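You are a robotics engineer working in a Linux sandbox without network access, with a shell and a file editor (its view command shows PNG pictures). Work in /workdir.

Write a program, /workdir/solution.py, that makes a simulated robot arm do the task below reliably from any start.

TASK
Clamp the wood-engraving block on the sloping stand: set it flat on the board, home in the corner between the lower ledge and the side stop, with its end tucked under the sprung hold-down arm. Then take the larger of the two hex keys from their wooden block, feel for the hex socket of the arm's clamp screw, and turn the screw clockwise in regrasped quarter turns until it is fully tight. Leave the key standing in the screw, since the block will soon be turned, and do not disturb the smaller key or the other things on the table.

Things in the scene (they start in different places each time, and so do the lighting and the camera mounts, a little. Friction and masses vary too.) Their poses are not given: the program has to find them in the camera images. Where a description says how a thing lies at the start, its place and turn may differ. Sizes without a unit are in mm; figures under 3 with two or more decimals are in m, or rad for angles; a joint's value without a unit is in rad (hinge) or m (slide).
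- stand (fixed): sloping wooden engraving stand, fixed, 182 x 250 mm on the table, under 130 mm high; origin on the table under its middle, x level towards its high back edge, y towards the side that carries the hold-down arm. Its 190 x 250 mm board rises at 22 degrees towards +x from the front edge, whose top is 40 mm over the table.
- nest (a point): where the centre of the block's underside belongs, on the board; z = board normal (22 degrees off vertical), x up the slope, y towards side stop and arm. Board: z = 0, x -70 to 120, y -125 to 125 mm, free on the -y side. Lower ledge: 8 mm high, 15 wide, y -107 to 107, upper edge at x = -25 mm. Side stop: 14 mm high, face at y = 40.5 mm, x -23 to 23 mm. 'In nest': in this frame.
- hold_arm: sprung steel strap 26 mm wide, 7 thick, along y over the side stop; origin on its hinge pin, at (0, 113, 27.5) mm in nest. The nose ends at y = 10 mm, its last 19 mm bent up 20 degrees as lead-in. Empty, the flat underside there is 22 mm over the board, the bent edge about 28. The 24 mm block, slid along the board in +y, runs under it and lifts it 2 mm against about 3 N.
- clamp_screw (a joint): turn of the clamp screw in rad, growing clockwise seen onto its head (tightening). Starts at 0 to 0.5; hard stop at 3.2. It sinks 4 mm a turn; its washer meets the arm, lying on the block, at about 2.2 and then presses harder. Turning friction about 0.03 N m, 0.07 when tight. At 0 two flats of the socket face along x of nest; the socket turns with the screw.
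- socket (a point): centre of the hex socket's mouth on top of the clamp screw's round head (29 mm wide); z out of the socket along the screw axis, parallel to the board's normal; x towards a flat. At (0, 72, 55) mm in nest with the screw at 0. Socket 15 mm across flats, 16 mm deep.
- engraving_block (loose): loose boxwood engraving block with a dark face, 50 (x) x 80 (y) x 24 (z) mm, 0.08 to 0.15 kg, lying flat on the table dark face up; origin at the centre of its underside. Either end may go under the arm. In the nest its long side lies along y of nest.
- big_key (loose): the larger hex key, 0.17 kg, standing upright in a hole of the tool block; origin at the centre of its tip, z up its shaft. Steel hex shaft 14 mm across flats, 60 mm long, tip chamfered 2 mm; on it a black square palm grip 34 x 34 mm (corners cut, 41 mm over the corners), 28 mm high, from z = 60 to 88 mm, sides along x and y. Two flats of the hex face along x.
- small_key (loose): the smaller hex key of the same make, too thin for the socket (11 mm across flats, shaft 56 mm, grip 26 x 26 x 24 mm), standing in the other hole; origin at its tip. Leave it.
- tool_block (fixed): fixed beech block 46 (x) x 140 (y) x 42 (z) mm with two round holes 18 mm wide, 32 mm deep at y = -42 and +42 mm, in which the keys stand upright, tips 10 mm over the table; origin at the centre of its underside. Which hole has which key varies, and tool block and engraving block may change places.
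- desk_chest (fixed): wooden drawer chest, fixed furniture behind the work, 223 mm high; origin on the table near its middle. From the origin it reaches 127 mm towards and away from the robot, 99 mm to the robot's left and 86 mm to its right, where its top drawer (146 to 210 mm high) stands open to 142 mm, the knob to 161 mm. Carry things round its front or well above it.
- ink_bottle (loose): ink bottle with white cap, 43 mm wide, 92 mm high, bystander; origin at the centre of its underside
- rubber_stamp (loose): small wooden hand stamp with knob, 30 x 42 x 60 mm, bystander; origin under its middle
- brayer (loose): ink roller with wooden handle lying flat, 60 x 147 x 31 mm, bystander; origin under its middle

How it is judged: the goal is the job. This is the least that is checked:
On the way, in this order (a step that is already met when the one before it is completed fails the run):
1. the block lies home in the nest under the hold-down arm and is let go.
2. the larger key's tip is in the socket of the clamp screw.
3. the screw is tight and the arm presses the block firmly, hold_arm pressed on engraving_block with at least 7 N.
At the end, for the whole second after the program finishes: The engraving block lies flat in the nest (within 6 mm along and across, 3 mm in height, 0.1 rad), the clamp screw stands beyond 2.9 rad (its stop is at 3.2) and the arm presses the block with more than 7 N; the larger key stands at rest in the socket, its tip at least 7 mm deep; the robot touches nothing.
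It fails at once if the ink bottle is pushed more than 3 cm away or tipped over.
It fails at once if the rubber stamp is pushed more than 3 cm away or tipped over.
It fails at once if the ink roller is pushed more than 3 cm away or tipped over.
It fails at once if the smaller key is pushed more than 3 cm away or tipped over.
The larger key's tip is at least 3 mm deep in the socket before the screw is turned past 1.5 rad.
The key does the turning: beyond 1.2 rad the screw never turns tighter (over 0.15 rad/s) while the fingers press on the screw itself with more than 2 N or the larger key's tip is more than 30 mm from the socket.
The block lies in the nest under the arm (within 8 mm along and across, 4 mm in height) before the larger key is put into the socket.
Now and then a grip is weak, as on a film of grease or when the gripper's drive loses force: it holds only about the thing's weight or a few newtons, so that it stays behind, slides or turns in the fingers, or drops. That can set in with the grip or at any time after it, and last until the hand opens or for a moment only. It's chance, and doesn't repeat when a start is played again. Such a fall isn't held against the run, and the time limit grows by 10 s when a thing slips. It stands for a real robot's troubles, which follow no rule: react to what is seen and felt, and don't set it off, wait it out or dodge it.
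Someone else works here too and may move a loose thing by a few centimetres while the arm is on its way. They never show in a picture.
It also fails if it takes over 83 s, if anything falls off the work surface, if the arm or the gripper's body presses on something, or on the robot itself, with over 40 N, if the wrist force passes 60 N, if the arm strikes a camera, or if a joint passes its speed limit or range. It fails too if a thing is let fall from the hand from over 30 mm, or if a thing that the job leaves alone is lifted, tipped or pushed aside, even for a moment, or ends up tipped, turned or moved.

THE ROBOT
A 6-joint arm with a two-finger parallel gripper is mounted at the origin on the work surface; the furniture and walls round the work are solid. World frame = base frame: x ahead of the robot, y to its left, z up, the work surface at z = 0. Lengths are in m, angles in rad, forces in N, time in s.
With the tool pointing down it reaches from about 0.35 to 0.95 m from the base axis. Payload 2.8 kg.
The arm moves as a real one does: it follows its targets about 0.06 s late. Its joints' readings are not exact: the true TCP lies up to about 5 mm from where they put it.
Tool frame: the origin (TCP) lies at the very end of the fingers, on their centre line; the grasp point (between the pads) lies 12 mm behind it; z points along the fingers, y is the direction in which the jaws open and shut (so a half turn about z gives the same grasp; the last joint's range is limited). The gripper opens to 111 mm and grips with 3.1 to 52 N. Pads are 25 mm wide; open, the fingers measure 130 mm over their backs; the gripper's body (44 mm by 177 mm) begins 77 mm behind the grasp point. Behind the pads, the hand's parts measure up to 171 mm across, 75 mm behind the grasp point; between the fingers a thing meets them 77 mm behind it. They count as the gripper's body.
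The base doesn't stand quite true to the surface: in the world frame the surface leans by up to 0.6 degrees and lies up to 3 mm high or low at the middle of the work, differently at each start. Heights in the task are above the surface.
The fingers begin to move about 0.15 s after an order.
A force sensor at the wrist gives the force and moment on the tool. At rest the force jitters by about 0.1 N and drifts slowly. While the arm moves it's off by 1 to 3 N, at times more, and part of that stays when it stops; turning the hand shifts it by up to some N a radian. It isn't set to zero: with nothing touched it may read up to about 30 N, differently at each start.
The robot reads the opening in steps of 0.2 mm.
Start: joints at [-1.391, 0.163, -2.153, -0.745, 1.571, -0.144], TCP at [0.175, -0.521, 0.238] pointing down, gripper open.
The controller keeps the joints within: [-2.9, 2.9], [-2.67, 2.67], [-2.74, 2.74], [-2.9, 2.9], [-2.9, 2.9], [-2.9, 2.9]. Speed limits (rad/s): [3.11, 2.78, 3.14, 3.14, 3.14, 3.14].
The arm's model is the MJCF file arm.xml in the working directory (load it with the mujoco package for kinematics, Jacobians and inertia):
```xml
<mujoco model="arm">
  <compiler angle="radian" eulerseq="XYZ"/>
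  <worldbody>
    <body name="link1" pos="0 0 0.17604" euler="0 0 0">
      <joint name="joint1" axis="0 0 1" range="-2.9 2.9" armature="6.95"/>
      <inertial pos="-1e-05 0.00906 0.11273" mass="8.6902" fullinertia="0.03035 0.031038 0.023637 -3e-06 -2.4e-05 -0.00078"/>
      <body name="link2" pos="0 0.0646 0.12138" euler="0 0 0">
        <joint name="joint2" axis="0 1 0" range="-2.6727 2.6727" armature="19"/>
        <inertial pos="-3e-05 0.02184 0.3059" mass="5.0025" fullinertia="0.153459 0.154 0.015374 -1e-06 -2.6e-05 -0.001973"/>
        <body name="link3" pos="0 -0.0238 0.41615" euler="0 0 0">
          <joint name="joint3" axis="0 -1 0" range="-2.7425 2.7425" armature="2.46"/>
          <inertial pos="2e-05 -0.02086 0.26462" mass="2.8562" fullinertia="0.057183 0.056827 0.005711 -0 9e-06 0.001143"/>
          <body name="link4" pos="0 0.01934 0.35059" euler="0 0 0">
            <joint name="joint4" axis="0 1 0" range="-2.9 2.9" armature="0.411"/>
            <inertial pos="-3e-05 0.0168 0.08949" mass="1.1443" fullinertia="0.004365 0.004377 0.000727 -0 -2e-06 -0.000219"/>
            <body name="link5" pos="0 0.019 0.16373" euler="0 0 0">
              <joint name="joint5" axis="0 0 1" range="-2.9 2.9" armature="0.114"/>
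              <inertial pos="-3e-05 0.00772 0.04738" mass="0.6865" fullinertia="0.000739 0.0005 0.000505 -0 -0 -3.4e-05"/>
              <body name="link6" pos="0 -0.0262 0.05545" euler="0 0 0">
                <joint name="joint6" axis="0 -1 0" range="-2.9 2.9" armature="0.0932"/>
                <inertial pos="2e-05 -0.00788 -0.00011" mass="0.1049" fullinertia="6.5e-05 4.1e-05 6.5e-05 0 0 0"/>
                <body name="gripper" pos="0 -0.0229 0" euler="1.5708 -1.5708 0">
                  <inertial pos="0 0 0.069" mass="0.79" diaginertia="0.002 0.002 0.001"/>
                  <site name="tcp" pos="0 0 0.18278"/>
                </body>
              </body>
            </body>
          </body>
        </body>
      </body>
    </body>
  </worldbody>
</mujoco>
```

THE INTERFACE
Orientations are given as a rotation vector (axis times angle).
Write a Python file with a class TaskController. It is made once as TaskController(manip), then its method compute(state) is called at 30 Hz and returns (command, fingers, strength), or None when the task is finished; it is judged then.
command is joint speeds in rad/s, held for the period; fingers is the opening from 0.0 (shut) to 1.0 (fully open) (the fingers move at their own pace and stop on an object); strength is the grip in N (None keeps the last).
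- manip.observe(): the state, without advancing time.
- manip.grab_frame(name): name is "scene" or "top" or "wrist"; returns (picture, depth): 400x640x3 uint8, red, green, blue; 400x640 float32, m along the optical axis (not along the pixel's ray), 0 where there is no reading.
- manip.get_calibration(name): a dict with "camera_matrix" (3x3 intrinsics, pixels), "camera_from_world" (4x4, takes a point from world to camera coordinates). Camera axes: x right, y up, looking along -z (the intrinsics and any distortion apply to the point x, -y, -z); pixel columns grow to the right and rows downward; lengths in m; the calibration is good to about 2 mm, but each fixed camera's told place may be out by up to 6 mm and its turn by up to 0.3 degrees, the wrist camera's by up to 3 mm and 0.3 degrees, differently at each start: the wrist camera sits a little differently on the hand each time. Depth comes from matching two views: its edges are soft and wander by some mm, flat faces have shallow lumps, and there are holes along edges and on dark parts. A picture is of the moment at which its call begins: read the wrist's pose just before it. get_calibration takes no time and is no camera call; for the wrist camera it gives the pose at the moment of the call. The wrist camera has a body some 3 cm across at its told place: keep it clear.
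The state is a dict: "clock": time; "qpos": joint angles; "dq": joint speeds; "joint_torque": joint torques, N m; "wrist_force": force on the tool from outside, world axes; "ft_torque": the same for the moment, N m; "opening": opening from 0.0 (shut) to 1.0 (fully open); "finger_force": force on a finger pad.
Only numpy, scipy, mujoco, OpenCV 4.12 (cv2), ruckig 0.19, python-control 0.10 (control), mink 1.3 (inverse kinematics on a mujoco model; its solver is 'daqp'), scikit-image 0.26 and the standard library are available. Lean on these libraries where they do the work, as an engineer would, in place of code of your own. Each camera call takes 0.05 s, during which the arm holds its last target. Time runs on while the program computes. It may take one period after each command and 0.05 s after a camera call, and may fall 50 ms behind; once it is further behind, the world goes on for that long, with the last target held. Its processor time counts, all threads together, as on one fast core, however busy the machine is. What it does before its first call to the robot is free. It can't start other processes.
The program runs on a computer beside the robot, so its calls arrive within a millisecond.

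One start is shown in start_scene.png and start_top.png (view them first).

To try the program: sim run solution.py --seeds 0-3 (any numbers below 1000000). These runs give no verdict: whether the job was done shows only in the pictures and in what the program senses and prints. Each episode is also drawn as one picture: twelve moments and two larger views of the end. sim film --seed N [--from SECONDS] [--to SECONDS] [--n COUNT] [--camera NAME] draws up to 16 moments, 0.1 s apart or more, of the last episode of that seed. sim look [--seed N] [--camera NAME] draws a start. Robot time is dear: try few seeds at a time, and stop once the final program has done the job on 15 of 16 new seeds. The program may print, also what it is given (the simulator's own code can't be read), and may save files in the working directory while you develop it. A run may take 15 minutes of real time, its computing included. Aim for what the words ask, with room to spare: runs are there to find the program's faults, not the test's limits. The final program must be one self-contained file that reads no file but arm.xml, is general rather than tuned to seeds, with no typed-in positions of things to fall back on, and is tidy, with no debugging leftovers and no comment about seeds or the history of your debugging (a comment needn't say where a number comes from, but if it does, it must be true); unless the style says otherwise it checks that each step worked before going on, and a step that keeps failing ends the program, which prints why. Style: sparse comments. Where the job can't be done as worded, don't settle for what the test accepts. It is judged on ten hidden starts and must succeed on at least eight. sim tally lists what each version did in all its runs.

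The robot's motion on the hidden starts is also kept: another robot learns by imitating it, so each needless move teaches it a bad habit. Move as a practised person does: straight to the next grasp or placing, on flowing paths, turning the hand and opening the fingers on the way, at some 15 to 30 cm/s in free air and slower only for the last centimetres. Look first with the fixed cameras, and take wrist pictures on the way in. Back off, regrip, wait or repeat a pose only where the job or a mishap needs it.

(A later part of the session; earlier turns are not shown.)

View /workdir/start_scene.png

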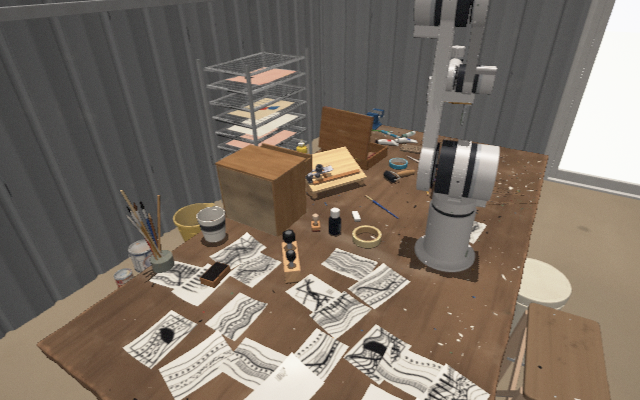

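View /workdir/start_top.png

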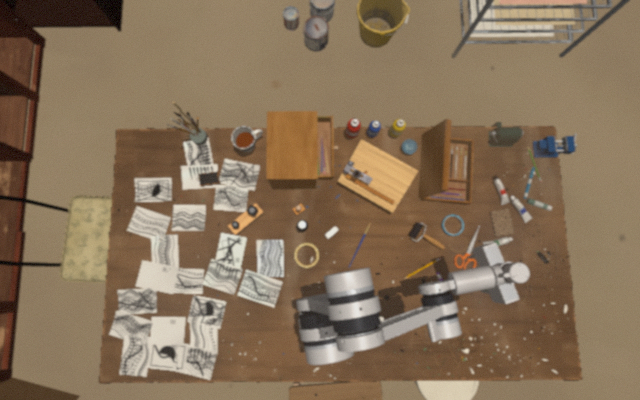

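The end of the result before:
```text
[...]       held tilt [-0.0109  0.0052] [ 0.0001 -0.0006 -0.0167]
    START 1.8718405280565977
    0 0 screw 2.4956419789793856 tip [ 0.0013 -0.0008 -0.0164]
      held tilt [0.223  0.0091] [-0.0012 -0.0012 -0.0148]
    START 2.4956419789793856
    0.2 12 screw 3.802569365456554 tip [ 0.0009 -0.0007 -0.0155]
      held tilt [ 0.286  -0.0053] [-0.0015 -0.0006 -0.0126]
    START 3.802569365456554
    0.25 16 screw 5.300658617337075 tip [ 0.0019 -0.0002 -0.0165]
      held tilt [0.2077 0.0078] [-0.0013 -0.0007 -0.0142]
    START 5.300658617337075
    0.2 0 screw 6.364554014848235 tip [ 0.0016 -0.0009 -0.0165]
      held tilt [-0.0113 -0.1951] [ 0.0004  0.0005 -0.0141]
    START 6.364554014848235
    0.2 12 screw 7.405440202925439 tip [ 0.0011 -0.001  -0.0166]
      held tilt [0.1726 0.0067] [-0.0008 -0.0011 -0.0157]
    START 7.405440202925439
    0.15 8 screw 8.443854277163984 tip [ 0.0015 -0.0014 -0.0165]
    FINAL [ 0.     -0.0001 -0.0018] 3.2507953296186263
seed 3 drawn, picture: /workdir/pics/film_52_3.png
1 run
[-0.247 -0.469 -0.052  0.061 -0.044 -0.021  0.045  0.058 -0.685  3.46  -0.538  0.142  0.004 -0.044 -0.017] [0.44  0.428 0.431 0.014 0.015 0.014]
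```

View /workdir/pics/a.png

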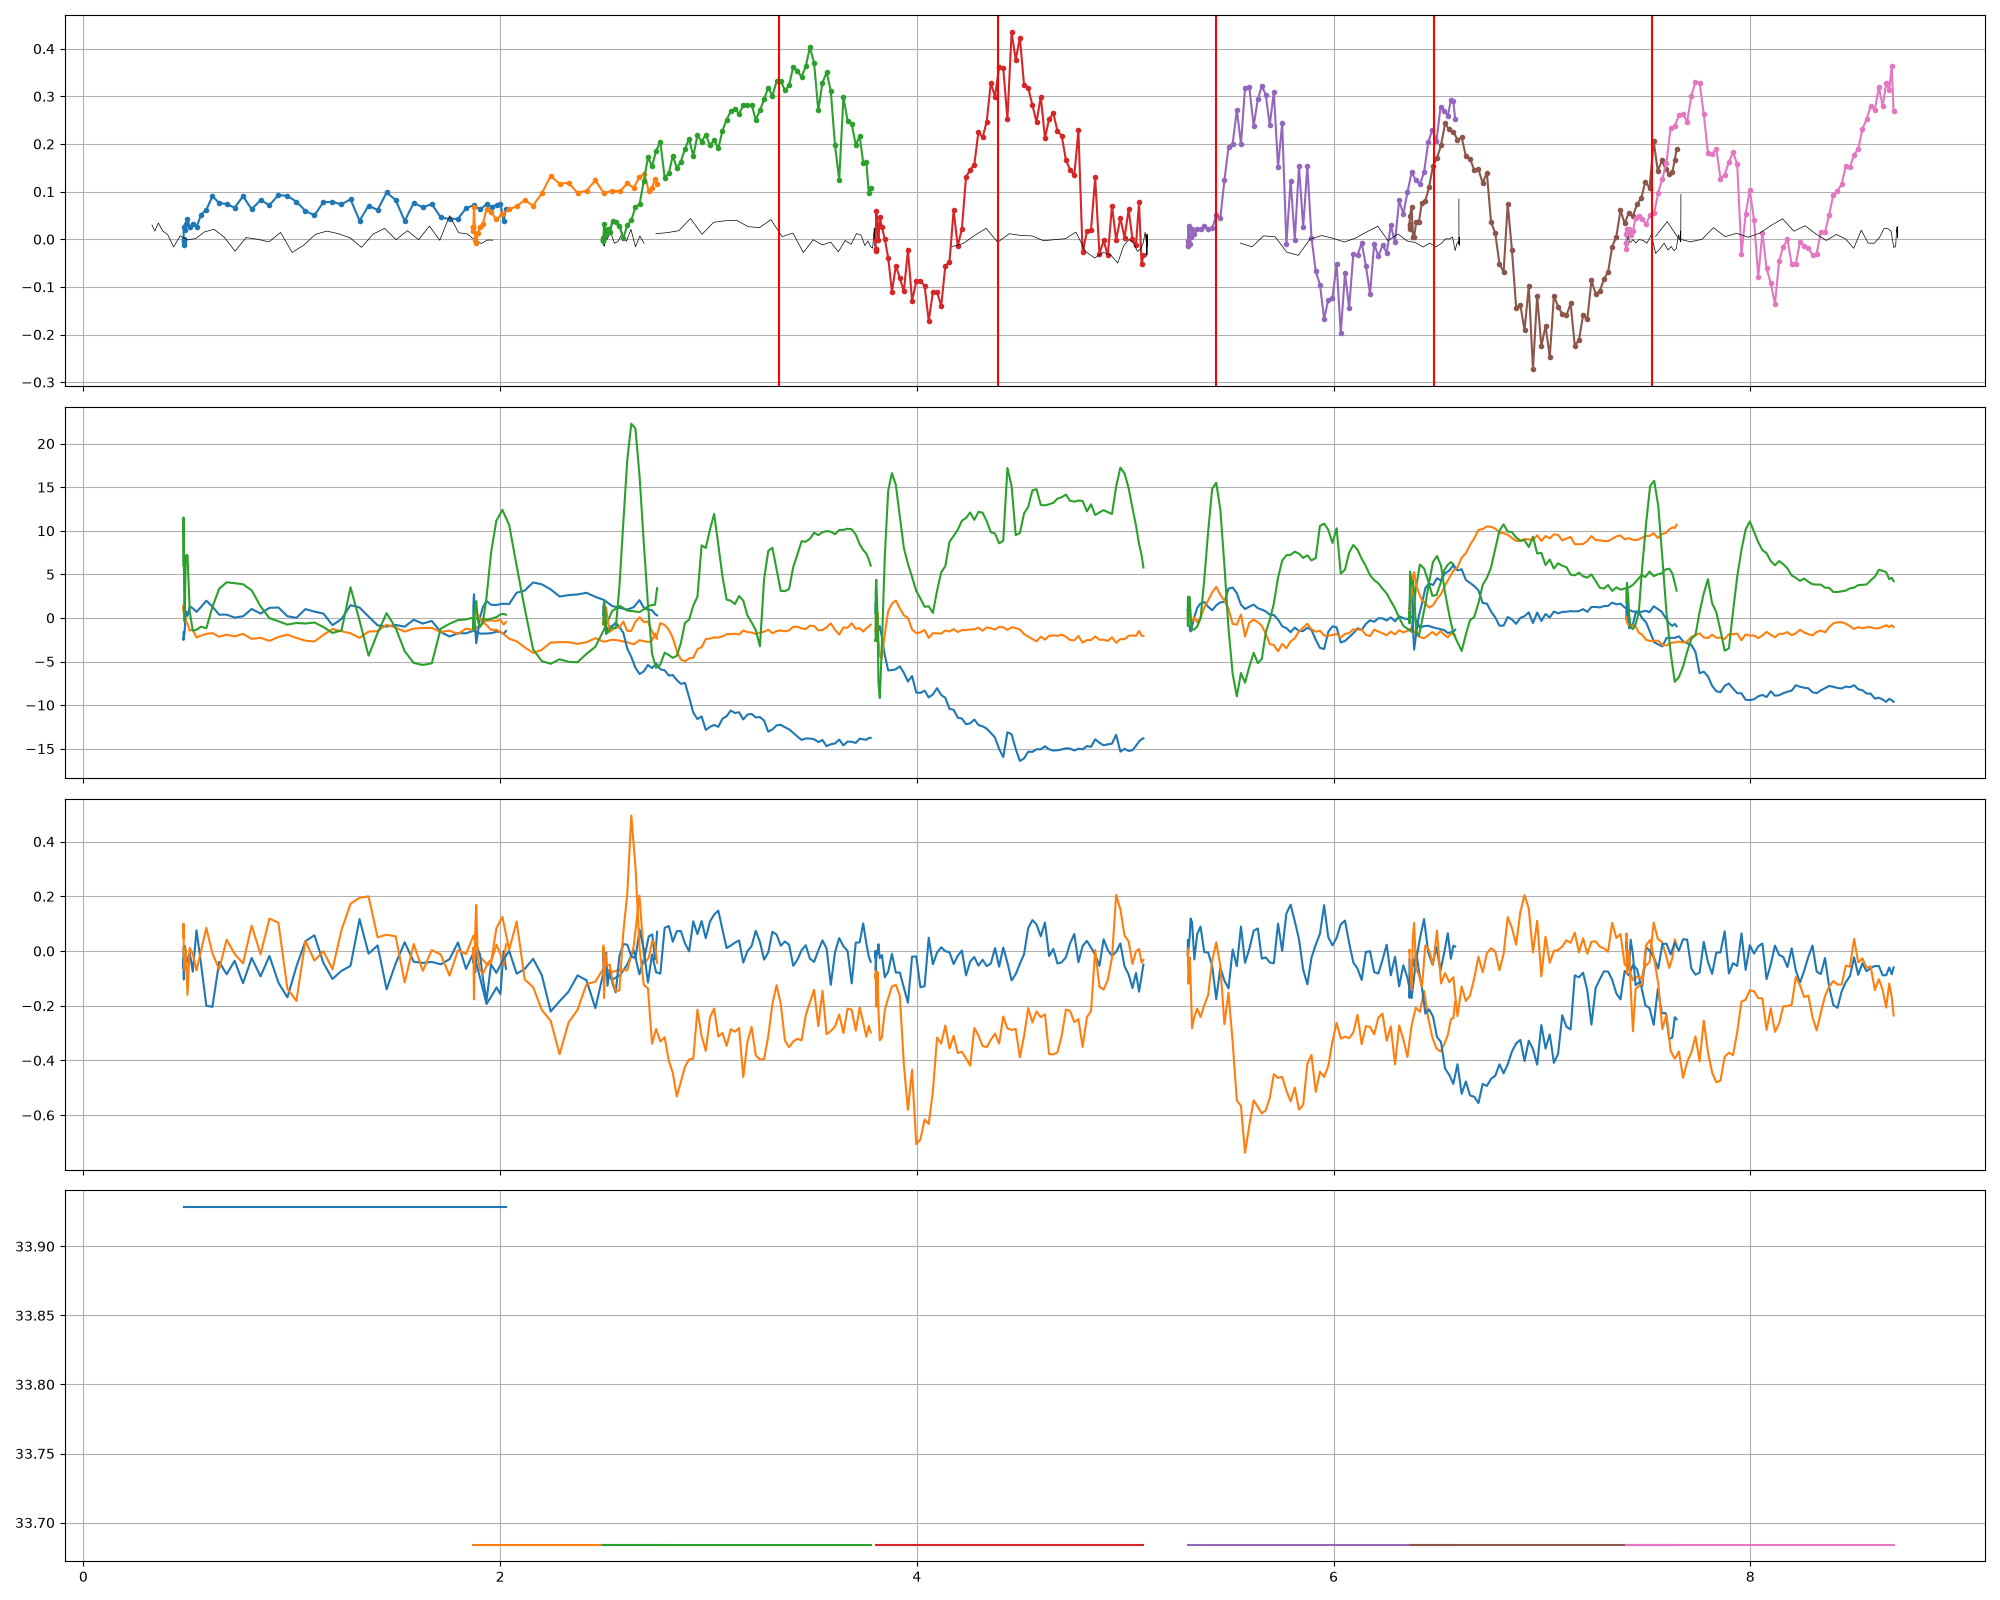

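```bash
cd /workdir; cp data/seed_3.pkl data/exp3_3.pkl; cat > dev/t10.py <<'E'
import os,sys,re; os.chdir('/workdir'); sys.path.insert(0,'dev')
from t3 import *
np.set_printoptions(precision=4,suppress=True,linewidth=200)
for f in ('exp_3','exp3_3','tight_4','tight_1','seed_0','seed_2'):
    L=pickle.load(open(f'data/{f}.pkl','rb'))['log']
    g=lambda k:np.array([l[k] for l in L]); W=np.c_[g('wrist_force'),g('ft_torque')]; R=np.array([l['hand'][1] for l in L])
    k=np.array([l['where'].endswith(('tighten/tick','seat_block/tick','insert_key/tick')) for l in L])
    # joint 5 and 4 torques give an independent moment; here: fast changes of M against those of F
    Ft=np.einsum('nji,nj->ni',R,W[:,:3]); Mt=np.einsum('nji,nj->ni',R,W[:,3:])
    for name in ('tighten/tick','seat_block/tick'):
        k=np.array([l['where'].endswith(name) for l in L]); i=np.flatnonzero(k[:-4]&k[4:]&k[2:-2])
        if not len(i): continue
        dF=Ft[i+4]-Ft[i]; dM=Mt[i+4]-Mt[i]; b=np.linalg.norm(dF,axis=1)>3
        if b.sum()<4: continue
        A=np.concatenate([np.cross(np.eye(3)[None],x[None,None]).transpose(0,2,1) for x in dF[b]]).reshape(-1,3)
        r=np.linalg.lstsq(A,dM[b].ravel(),rcond=None)[0]; print(f,name,b.sum(),r,'point',L[i[0]]['point'])
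E
python dev/t10.py; sed -i 's/-\.183/-.206/' dev/t8.py dev/plot.py; python dev/t8.py 3
```

View /workdir/pics/a.png

```text
exp_3 tighten/tick 209 [ 0.0032 -0.002   0.246 ] point [ 0.0146 -0.0004  0.0648]
exp_3 seat_block/tick 19 [-0.0007 -0.0263  0.2024] point [ 0.     -0.      0.0135]
exp3_3 tighten/tick 228 [-0.0067 -0.002   0.2306] point [0.0114 0.0003 0.0512]
exp3_3 seat_block/tick 21 [-0.005  -0.0222  0.2011] point [0.0001 0.     0.0135]
tight_4 tighten/tick 29 [-0.0047 -0.0239  0.1288] point [ 0.0133 -0.0003  0.0597]
tight_1 tighten/tick 6 [ 0.0074 -0.0005  0.2449] point [0.0136 0.0012 0.0592]
tight_1 seat_block/tick 15 [ 0.0081 -0.019   0.1935] point [0.0005 0.     0.0132]
seed_0 tighten/tick 125 [ 0.0088 -0.006   0.2418] point [ 0.0127 -0.0004  0.0596]
seed_0 seat_block/tick 27 [ 0.004  -0.0175  0.1867] point [-0.0008 -0.      0.0138]
seed_2 tighten/tick 199 [0.0003 0.0012 0.2395] point [0.0139 0.0001 0.0592]
seed_2 seat_block/tick 36 [ 0.0099 -0.0142  0.1774] point [-0.0001 -0.      0.0138]
[-0.247 -0.469 -0.052  0.061 -0.044 -0.021  0.045  0.058 -0.685  3.46  -0.538  0.142  0.004 -0.044 -0.017] [0.44  0.428 0.431 0.014 0.015 0.014]
```

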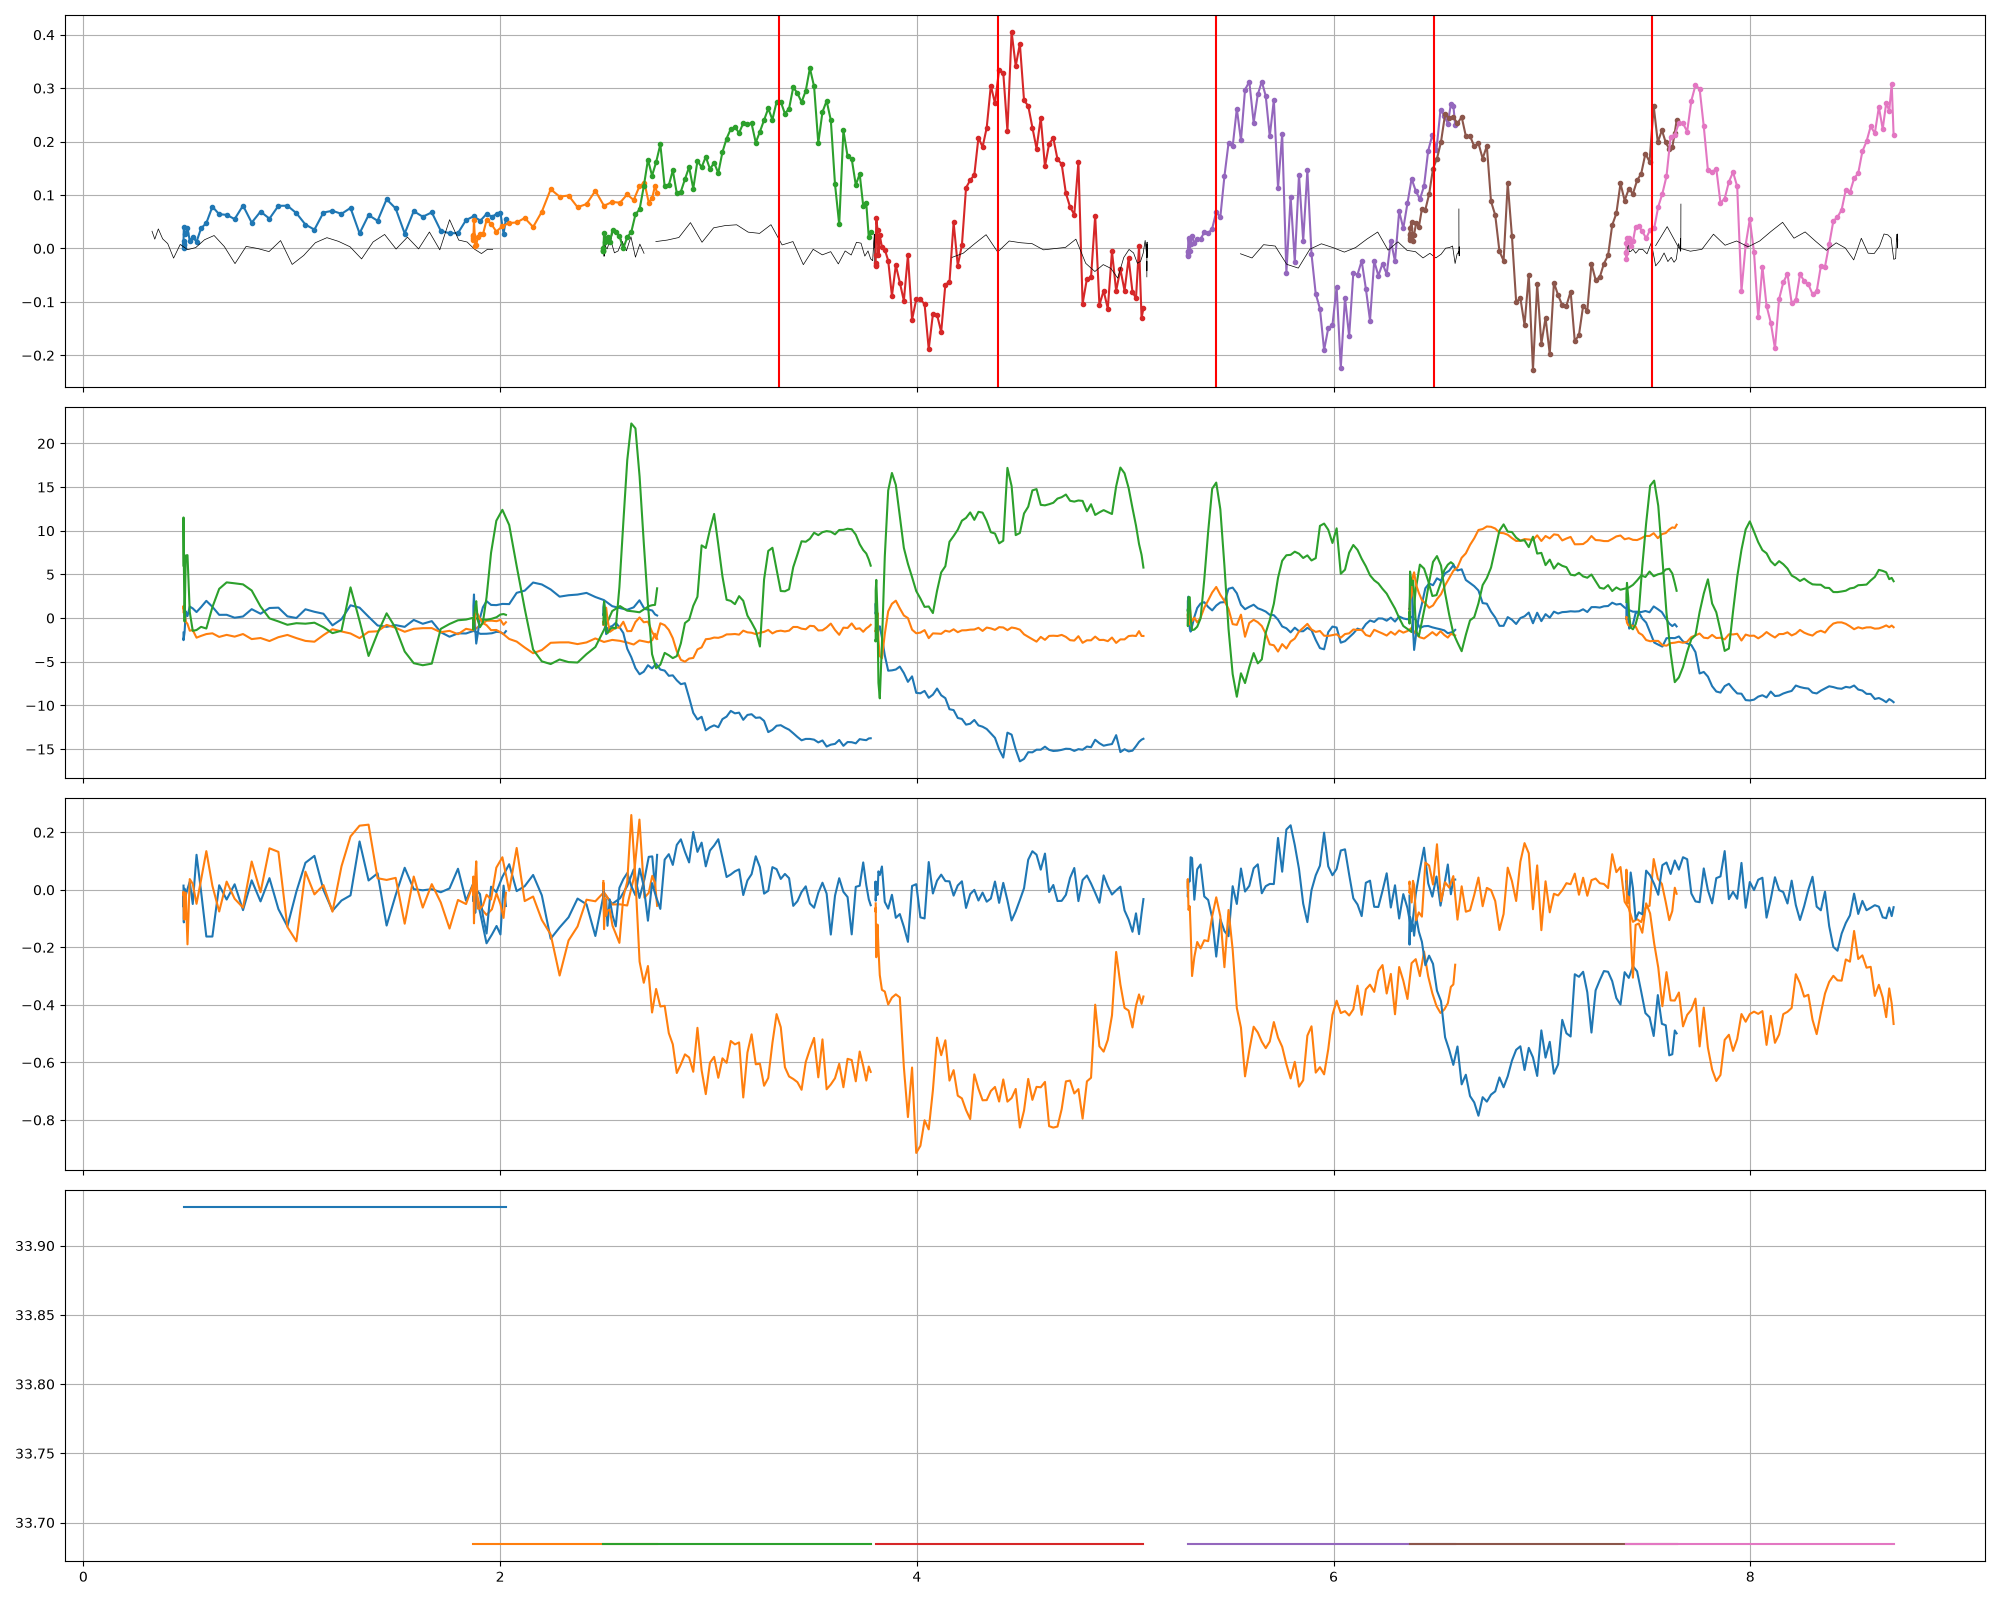

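```bash
cd /workdir; sed -i 's/-\.206/-.183/' dev/t8.py dev/plot.py; PYTHONPATH=dev python - <<'E'
from ed import Ed
e=Ed()
e.between("        finger = [(x, s *","        hand = self.hand(q)\n        tube",'''        parts = [(0.005, [-0.0075, 0.0, 0.0075], opening / 2 + 0.005, np.linspace(-0.005, -0.077, 7)),
                 (0.008, [-0.011, 0.011], opening / 2 + np.array([0.008, 0.022]), [-0.088]),
                 (0.007, [-0.015, 0.015], np.linspace(0.012, 0.0815, 5), [-0.096, -0.15])]
        local = np.array([(x, side * y, z, r) for r, xs, ys, zs in parts for x in xs for y in np.ravel(ys) for z in zs
                          for side in (-1, 1)] + [(*CAMERA, 0.024), (0, 0, -0.185, 0.045), (0, 0, -0.24, 0.048)])
''')
e.save()
E
cat > dev/t11.py <<'E'
import os,sys; os.chdir('/workdir'); sys.path.insert(0,'.')
from solution import *
from multiprocessing import Pool
import pickle
np.set_printoptions(precision=1,suppress=True,linewidth=220)
c=TaskController(None); c.chest=WORLD.moved(.635,.1015,.0015)
A=np.radians(np.arange(-180,151,15))
def table(mouth,lean,h,tilt,gap):
    k=Frame(mouth.out([0,0,-.008]),mouth.R@rot(y=tilt))
    return np.array([c.clearance(pose(k.moved(z=h-.008,turn=a),lean),gap) for a in A])
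def one(i):
    r=np.random.default_rng(i); x,y,a=r.uniform(.485,.585),r.uniform(-.255,-.15),r.uniform(-.54,-.05)
    st=WORLD.moved(x,y,turn=a); N=Frame(st.out([-.023,0,.066]),st.R@rot(y=-SLOPE)); mouth=N.moved(0,.072,.055)
    out={}
    for lean in (-.25,0,.25,.4):
        for h in (.06,.067):
            out[lean,h]=[table(mouth,lean,h,t,g) for t,g in ((0,.034),(-.1,.056),(.2,.034),(-.2,.034),(0,.05))]
    return (x,y,a),out
if __name__=='__main__':
    with Pool(4) as p: R=p.map(one,range(160))
    pickle.dump(R,open('data/arcs.pkl','wb'))
E
OMP_NUM_THREADS=1 python dev/t11.py; cat > dev/t12.py <<'E'
import pickle,numpy as np
np.set_printoptions(precision=1,suppress=True,linewidth=220)
R=pickle.load(open('/workdir/data/arcs.pkl','rb')); A=np.radians(np.arange(-180,151,15))
def best(T,ph,span=1.8):
    b=-1
    for p0 in ph+np.arange(-3,4)*np.pi/3:
        arc=np.linspace(p0-span,p0+.05,12); I=lambda t,a:np.interp(a,A,t,-1,-1).min()
        b=max(b,min(I(T[0],arc),I(T[1],arc),max(I(T[2],arc[:6]),I(T[3],arc[:6])),max(I(T[4],arc[:1]),-1)))
    return b
for keys in ([(.25,.06)],[(.25,.067)],[(0,.06)],[(0,.067)],[(.4,.06)],[(.4,.067)],[(-.25,.067)],[(0,.06),(.25,.06)],[(0,.067),(.25,.067)],[(0,.067),(.25,.067),(.4,.067)],list(R[0][1])):
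    v=np.array([[max(best(o[k],ph) for k in keys) for ph in (0,.26,.52,.79)] for _,o in R])*1e3
    print(keys if len(keys)<4 else 'all',np.percentile(v,[0,1,2,5,10,20,50]),(v<3).mean().round(3)*100,(v.max(1)<3).mean()*100)
for (s,o),x in zip(R,v):
    if x.min()<5: print(np.array(s)*1e3,x)
E
python dev/t12.py
```

```text
[(0.25, 0.06)] [-23.3 -13.4  -7.7  -5.   -2.9   4.   21.7] 18.8 12.5
[(0.25, 0.067)] [-27.9 -17.7 -11.   -5.   -4.8   2.1  20.9] 20.8 16.875
[(0, 0.06)] [-36.1 -26.7 -20.4 -12.7  -8.7  -2.6  13.8] 29.7 26.875
[(0, 0.067)] [-40.5 -30.9 -24.5 -16.8 -12.7  -5.   14.1] 31.900000000000002 29.375
[(0.4, 0.06)] [-14.5  -5.1  -5.   -5.   -0.5   7.2  21.2] 13.4 8.75
[(0.4, 0.067)] [-18.5  -5.3  -5.   -5.   -1.2   7.   23. ] 14.2 9.375
[(-0.25, 0.067)] [-146.7 -146.7 -146.7  -62.6  -25.    -7.1    9.3] 40.5 22.5
[(0, 0.06), (0.25, 0.06)] [-23.3 -13.4  -7.7  -5.   -2.8   4.   21.8] 18.6 11.875
[(0, 0.067), (0.25, 0.067)] [-27.9 -17.7 -11.   -5.   -4.7   2.2  21.5] 20.599999999999998 16.25
[(0, 0.067), (0.25, 0.067), (0.4, 0.067)] [-18.5  -5.   -5.   -5.    0.6   8.5  26.6] 11.700000000000001 7.5
all [-14.5  -5.   -5.   -5.    1.6   9.7  27.7] 11.1 7.5
[ 536.2 -155.2 -469.4] [-4.5 -2.7 -5.  -5. ]
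[ 493.6 -230.1 -147.4] [ 8.7  3.3 20.5 18.7]
[ 565.5 -170.2 -287.5] [2.2 3.8 8.8 4.7]
[ 554.3 -169.3 -371.2] [-1.   0.6  5.3  1.4]
[ 527.  -157.8 -405.8] [ 4.1 -0.1  0.3  1.6]
[ 570.2 -162.1 -164.8] [3.3 7.5 4.9 2.1]
[ 580.4 -174.4 -478.3] [-0.7 -4.5 -0.2  4.5]
[ 563.7 -167.5 -271.5] [1.4 4.5 6.5 2.7]
[ 568.2 -163.6 -433. ] [-5.  -5.  -4.9 -4.7]
[ 543.8 -168.3 -482.7] [-5.  -4.   0.7 -1.5]
[ 541.  -150.8 -443.6] [-5. -5. -5. -5.]
[ 577.4 -182.3 -504.3] [ 6.6  0.3  6.3 12. ]
[ 565.6 -151.5 -205.6] [-4.2 -2.5 -5.  -5. ]
[ 584.8 -165.2 -433.3] [-5.  -5.  -4.8 -3.4]
[ 558.2 -160.5 -172.8] [8.4 7.2 3.9 4.4]
[ 542.1 -172.7 -455.5] [0.3 2.2 7.3 3.2]
[ 539.1 -159.1 -429.2] [-4.2 -0.1 -4.8 -5. ]
[ 579.4 -165.6 -504.6] [-5.  -5.  -5.  -4.4]
[ 501.  -193.5 -136.3] [ 8.4  2.2 10.  18.6]
[ 568.9 -182.3 -434.1] [ 8.1  5.  11.  13.1]
[ 548.8 -150.9 -492.6] [-5. -5. -5. -5.]
[ 496.6 -166.4 -148.7] [ 4.  -3.  -3.9 12.1]
[ 502.2 -162.9  -71. ] [-0.4 -6.4  3.   9.8]
[ 578.1 -156.6 -404. ] [-5. -5. -5. -5.]
[ 499.3 -170.5 -174.9] [ 9.7  2.4  1.  14.5]
[ 558.6 -150.3 -539.1] [-5. -5. -5. -5.]
[ 485.5 -157.3 -155.6] [ -5.3 -12.4 -14.5   0.1]
```

```bash
cd /workdir; cat > dev/t11.py <<'E'
import os,sys; os.chdir('/workdir'); sys.path.insert(0,'.')
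from solution import *
from multiprocessing import Pool
import pickle
c=TaskController(None); c.chest=WORLD.moved(.635,.1015,.0015)
A=np.radians(np.arange(-195,151,15))
def table(mouth,lean,h,tx,ty,gap):
    k=Frame(mouth.out([0,0,-.008]),mouth.R@rot(-ty,tx))
    out=[]
    for a in A:
        x=pose(k.moved(z=h-.008,turn=a),lean); x[5]=mouth.yaw+a+wrap(x[5]-mouth.yaw-a); out.append(c.clearance(x,gap))
    return np.array(out)
def one(i):
    r=np.random.default_rng(i); x,y,a=r.uniform(.485,.585),r.uniform(-.255,-.153),r.uniform(-.54,-.05)
    st=WORLD.moved(x,y,turn=a); N=Frame(st.out([-.023,0,.066]),st.R@rot(y=-SLOPE)); mouth=N.moved(0,.072,.055)
    out={}
    for lean in (.25,.4,.55):
        out[lean]={k:table(mouth,lean,.06,*v) for k,v in dict(ins=(0,0,.034),open=(-.1,0,.048),up1=(.08,0,.034),up2=(.2,0,.034),dn1=(-.09,0,.034),dn2=(-.2,0,.034),di1=(-.065,-.065,.034),di2=(-.14,-.14,.034)).items()}
    return (x,y,a),out
if __name__=='__main__':
    with Pool(4) as p: R=p.map(one,range(240))
    pickle.dump(R,open('data/arcs.pkl','wb'))
E
OMP_NUM_THREADS=1 python dev/t11.py; cat > dev/t12.py <<'E'
import pickle,numpy as np
np.set_printoptions(precision=1,suppress=True,linewidth=220)
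R=pickle.load(open('/workdir/data/arcs.pkl','rb')); A=np.radians(np.arange(-195,151,15))
def best(T,ph,span,free,dirs):
    b=(-1,)
    I=lambda t,a:np.interp(a,A,T[t],-1,-1).min()
    for p0 in ph+np.arange(-3,4)*np.pi/3:
      for sh in ((0,.26,.52,.78) if free else (0,)):
        arc=np.linspace(p0+sh-span,p0+sh+.05,12)
        for d in dirs:
            b=max(b,(min(I('ins',[p0]),I('open',arc),I(d+'1',arc),I(d+'2',arc[:6])),p0,sh,d))
    return b
for leans,span,free,dirs in (([.25],1.8,0,['up','dn']),([.4],1.8,0,['up','dn']),([.55],1.8,0,['up','dn']),([.25,.4,.55],1.8,0,['up','dn']),([.25,.4,.55],1.8,0,['dn']),([.25,.4,.55],1.8,0,['up','dn','di']),([.25,.4],1.8,1,['up','dn']),([.25,.4,.55],1.8,1,['up','dn'])):
    B=[[max(best(o[k],ph,span,free,dirs)+(k,) for k in leans) for ph in (0,.26,.52,.79)] for _,o in R]
    v=np.array([[b[0] for b in bb] for bb in B])*1e3
    print(leans,span,free,dirs,np.percentile(v,[0,1,2,5,10,20,50]),(v<3).mean().round(3)*100,(v<0).mean().round(3)*100)
for (s,o),x,b in zip(R,v,B):
    if x.min()<7: print(np.array(s)*1e3,x,[(round(float(q[1]),1),)+q[2:] for q in b])
E
python dev/t12.py
```

```text
[0.25] 1.8 0 ['up', 'dn'] [-23.  -15.8 -11.4  -5.   -1.2   6.7  23.1] 15.5 11.700000000000001
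[0.4] 1.8 0 ['up', 'dn'] [-14.5  -5.3  -5.   -3.9   3.1  10.6  22.4] 10.0 7.3
[0.55] 1.8 0 ['up', 'dn'] [-8.  -5.5 -5.4 -5.   0.2  7.  19.8] 14.000000000000002 9.4
[0.25, 0.4, 0.55] 1.8 0 ['up', 'dn'] [-5.  -5.  -4.9  0.1  8.7 16.1 28.8] 6.1 5.0
[0.25, 0.4, 0.55] 1.8 0 ['dn'] [-5.8 -5.  -5.  -1.9  6.  13.5 25.2] 7.7 6.5
[0.25, 0.4, 0.55] 1.8 0 ['up', 'dn', 'di'] [-5.  -5.  -4.9  0.1  8.7 16.2 29.8] 6.1 5.0
[0.25, 0.4] 1.8 1 ['up', 'dn'] [-5.  -4.9 -3.2  3.2 10.4 18.1 30.7] 5.0 2.5
[0.25, 0.4, 0.55] 1.8 1 ['up', 'dn'] [-5.  -4.8 -3.2  3.9 12.3 20.  32.3] 4.6 2.5
[ 536.2 -158.1 -469.4] [-0.  -0.  -0.1 -0. ] [(-1.0, 0.26, 'up', 0.25), (-0.8, 0, 'up', 0.25), (-1.6, 0.78, 'up', 0.25), (-1.3, 0.52, 'up', 0.25)]
[ 527.  -160.6 -405.8] [5.7 5.8 5.8 5.7] [(2.1, 0, 'dn', 0.25), (1.3, 0.78, 'dn', 0.25), (1.6, 0.52, 'dn', 0.25), (1.8, 0.26, 'dn', 0.25)]
[ 568.2 -166.2 -433. ] [1.2 1.2 1.2 1.1] [(-1.0, 0.78, 'up', 0.55), (-0.8, 0.52, 'up', 0.55), (-0.5, 0.26, 'up', 0.55), (-0.3, 0, 'up', 0.55)]
[ 543.8 -170.7 -482.7] [4.1 4.1 4.1 3.9] [(-1.0, 0.78, 'up', 0.4), (-0.8, 0.52, 'up', 0.4), (-0.5, 0.26, 'up', 0.4), (-0.3, 0, 'up', 0.4)]
[ 541.  -153.8 -443.6] [-3.9 -3.9 -3.9 -3.9] [(-1.0, 0.26, 'up', 0.25), (-0.8, 0, 'up', 0.25), (-1.6, 0.78, 'up', 0.25), (-1.3, 0.52, 'up', 0.25)]
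[ 565.6 -154.5 -205.6] [2.5 2.5 2.6 2.4] [(-1.0, 0.26, 'up', 0.25), (-0.8, 0, 'up', 0.25), (-1.6, 0.78, 'up', 0.25), (-1.3, 0.52, 'up', 0.25)]
[ 584.8 -167.8 -433.3] [2.8 2.8 2.8 2.7] [(-1.0, 0.78, 'up', 0.55), (-0.8, 0.52, 'up', 0.55), (-0.5, 0.26, 'up', 0.55), (-0.3, 0, 'up', 0.55)]
[ 539.1 -161.8 -429.2] [4.2 4.2 4.  4.3] [(-1.0, 0.26, 'up', 0.25), (-0.8, 0, 'up', 0.25), (-1.6, 0.78, 'up', 0.25), (-1.3, 0.52, 'up', 0.25)]
[ 579.4 -168.2 -504.6] [1.4 1.4 1.4 1.6] [(-1.0, 0.78, 'up', 0.55), (-0.8, 0.52, 'up', 0.55), (-0.5, 0.26, 'up', 0.55), (-0.3, 0, 'up', 0.55)]
[ 548.8 -153.9 -492.6] [-5. -5. -5. -5.] [(0.0, 0.26, 'up', 0.55), (0.3, 0, 'up', 0.55), (-0.5, 0.78, 'up', 0.55), (-0.3, 0.52, 'up', 0.55)]
[ 578.1 -159.4 -404. ] [-4.7 -4.7 -4.7 -4.7] [(-1.0, 0.78, 'up', 0.55), (-0.8, 0.52, 'up', 0.55), (-0.5, 0.26, 'up', 0.55), (-0.3, 0, 'up', 0.55)]
[ 558.6 -153.3 -539.1] [-5. -5. -5. -5.] [(0.0, 0.26, 'up', 0.55), (0.3, 0, 'up', 0.55), (-0.5, 0.78, 'up', 0.55), (-0.3, 0.52, 'up', 0.55)]
[ 571.5 -166.7 -411.2] [2.1 2.1 2.1 2. ] [(-1.0, 0.78, 'up', 0.55), (-0.8, 0.52, 'up', 0.55), (-0.5, 0.26, 'up', 0.55), (-0.3, 0, 'up', 0.55)]
[ 564.9 -171.2 -497.2] [4.2 4.2 4.2 4.2] [(-1.0, 0.78, 'up', 0.4), (-0.8, 0.52, 'up', 0.4), (-0.5, 0.26, 'up', 0.4), (-0.3, 0, 'up', 0.4)]
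[ 573.1 -161.5 -536.9] [-4.8 -4.8 -4.8 -4.7] [(-1.0, 0.78, 'up', 0.55), (-0.8, 0.52, 'up', 0.55), (-0.5, 0.26, 'up', 0.55), (-0.3, 0, 'up', 0.55)]
[ 539.8 -166.2 -464.3] [3.3 3.3 3.3 3.2] [(-1.0, 0.52, 'up', 0.25), (-0.8, 0.26, 'up', 0.25), (-0.5, 0, 'up', 0.25), (-1.3, 0.78, 'up', 0.25)]
```

```bash
cd /workdir; python - <<'E'
import pickle,numpy as np
L=pickle.load(open('data/seed_2.pkl','rb'))['log']
for l in [l for l in L if 38.7<l['clock']<44.3][::4]: print(round(l['clock'],2),l['where'],round(l['opening']*111,1),round(l['finger_force'],1),(l['wrist_force']-l['zero'][:3]).round(1),round(l['now'][5],2))
E
sim tally | tail -30
```

```text
38.72 run/tighten/grip 55.9 0.0 [-0.8 -0.2  0.1] -0.2
38.85 run/tighten/grip 55.9 0.0 [-0.3 -0.3  0. ] -0.19
38.98 run/tighten/grip 46.6 0.0 [-0.  -0.2  0.2] -0.18
39.12 run/tighten/grip 33.7 40.0 [-1.1  0.6  2.3] -0.18
39.25 run/tighten/tick 33.7 40.0 [-1.1  0.6  2.1] -0.19
39.38 run/tighten/tick 33.9 3.9 [-0.5 -1.7  0.4] -0.2
39.52 run/tighten/tick 34.4 3.8 [ 0.5  2.6 -0.4] -0.24
39.65 run/tighten/tick 35.1 3.8 [0.7 1.7 0.2] -0.29
39.78 run/tighten/tick 35.9 3.8 [1.2 1.3 0.8] -0.34
39.92 run/tighten/tick 36.6 3.8 [-0.1  0.4  0.2] -0.38
40.05 run/tighten/tick 37.3 3.8 [-0.6 -0.4  0.5] -0.43
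40.18 run/tighten/tick 38.1 3.8 [-0.2 -1.1  0.3] -0.48
40.32 run/tighten/tick 38.6 3.8 [-0.1 -0.5  0. ] -0.52
40.45 run/tighten/tick 37.8 40.0 [ 0.5 -0.4 -1.6] -0.57
40.58 run/tighten/tick 37.8 40.0 [-6.1  1.2 10.8] -0.62
40.72 run/tighten/tick 37.8 40.0 [ 0.2 -0.8  0.4] -0.66
40.85 run/tighten/tick 37.8 40.0 [-0.1 -0.4  1.3] -0.71
40.98 run/tighten/tick 37.8 40.0 [-0.7 -0.3  2.5] -0.76
41.12 run/tighten/tick 37.8 40.0 [ 1.5 -1.4 -2.5] -0.8
41.25 run/tighten/tick 37.8 40.0 [ 0.6 -1.1 -1.1] -0.85
41.38 run/tighten/tick 37.8 40.0 [-0.1 -1.  -1. ] -0.9
41.52 run/tighten/tick 37.8 40.0 [-0.7 -1.3  0. ] -0.94
41.65 run/tighten/tick 37.8 40.0 [-1.3 -0.6  1. ] -0.99
41.78 run/tighten/tick 37.8 40.0 [-1.2 -0.5  0.6] -1.04
41.92 run/tighten/tick 37.8 40.0 [-0.8 -0.   1.1] -1.08
42.05 run/tighten/tick 37.8 40.0 [-1.  -0.2  0.9] -1.13
42.18 run/tighten/tick 37.8 40.0 [-1.3 -0.4  1.3] -1.18
42.32 run/tighten/tick 37.8 40.0 [-1.8 -1.   1.5] -1.22
42.45 run/tighten/tick 37.8 40.0 [-2.4 -0.9  2. ] -1.27
42.58 run/tighten/tick 37.8 40.0 [-2.2 -1.   1.2] -1.32
42.72 run/tighten/tick 37.8 40.0 [-2.6 -1.1  0.9] -1.36
42.85 run/tighten/tick 37.8 40.0 [-2.6 -1.2  0.9] -1.41
42.98 run/tighten/tick 37.8 40.0 [-2.3 -1.3  0.5] -1.46
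43.12 run/tighten/tick 37.8 40.0 [-2.9 -1.   1.2] -1.5
43.25 run/tighten/tick 37.8 40.0 [-2.7 -1.2  0.8] -1.55
43.38 run/tighten/tick 37.8 40.0 [-2.3 -1.1  0.4] -1.6
43.52 run/tighten/tick 37.8 40.0 [-2.9 -0.8  0.9] -1.64
43.65 run/tighten/tick 37.8 40.0 [-2.8 -0.9  0.2] -1.69
43.78 run/tighten/tick 37.8 40.0 [-2.8 -0.7  0.8] -1.74
43.92 run/tighten/release 37.8 40.0 [-2.6 -0.9 -1.1] -1.76
44.05 run/tighten/release 37.8 40.0 [-2.7 -1.1 -1.8] -1.76
44.18 run/tighten/release 47.4 0.0 [-0.4 -1.3  0.1] -1.76
version 1, dev/grab.py: 12 runs, on seeds 0-11; peak wrist force 0 N, highest fall 0 mm, largest shift of a thing to be left alone 0 mm
version 2, dev/fly.py: 4 runs, on seeds 0-3; peak wrist force 4 N, highest fall 0 mm, largest shift of a thing to be left alone 0 mm
version 3, dev/grab.py: 24 runs, on seeds 12-35; peak wrist force 0 N, highest fall 0 mm, largest shift of a thing to be left alone 0 mm
version 4, dev/logged.py: 2 runs, on seeds 0-1; peak wrist force 34 N, highest fall 0 mm, largest shift of a thing to be left alone 0 mm
version 5, dev/logged.py: 2 runs, on seeds 0-1; peak wrist force 40 N, highest fall 0 mm, largest shift of a thing to be left alone 0 mm
version 6, dev/logged.py: 4 runs, on seeds 0-3; peak wrist force 20 N, highest fall 0 mm, largest shift of a thing to be left alone 0 mm
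version 7, dev/logged.py: 1 runs, on seeds 3; peak wrist force 45 N, highest fall 0 mm, largest shift of a thing to be left alone 0 mm
version 8, dev/logged.py: 2 runs, on seeds 3-4; peak wrist force 48 N, highest fall 0 mm, largest shift of a thing to be left alone 0 mm
version 9, dev/logged.py: 1 runs, on seeds 3; peak wrist force 24 N, highest fall 0 mm, largest shift of a thing to be left alone 0 mm
The program as it stands hasn't run.
```

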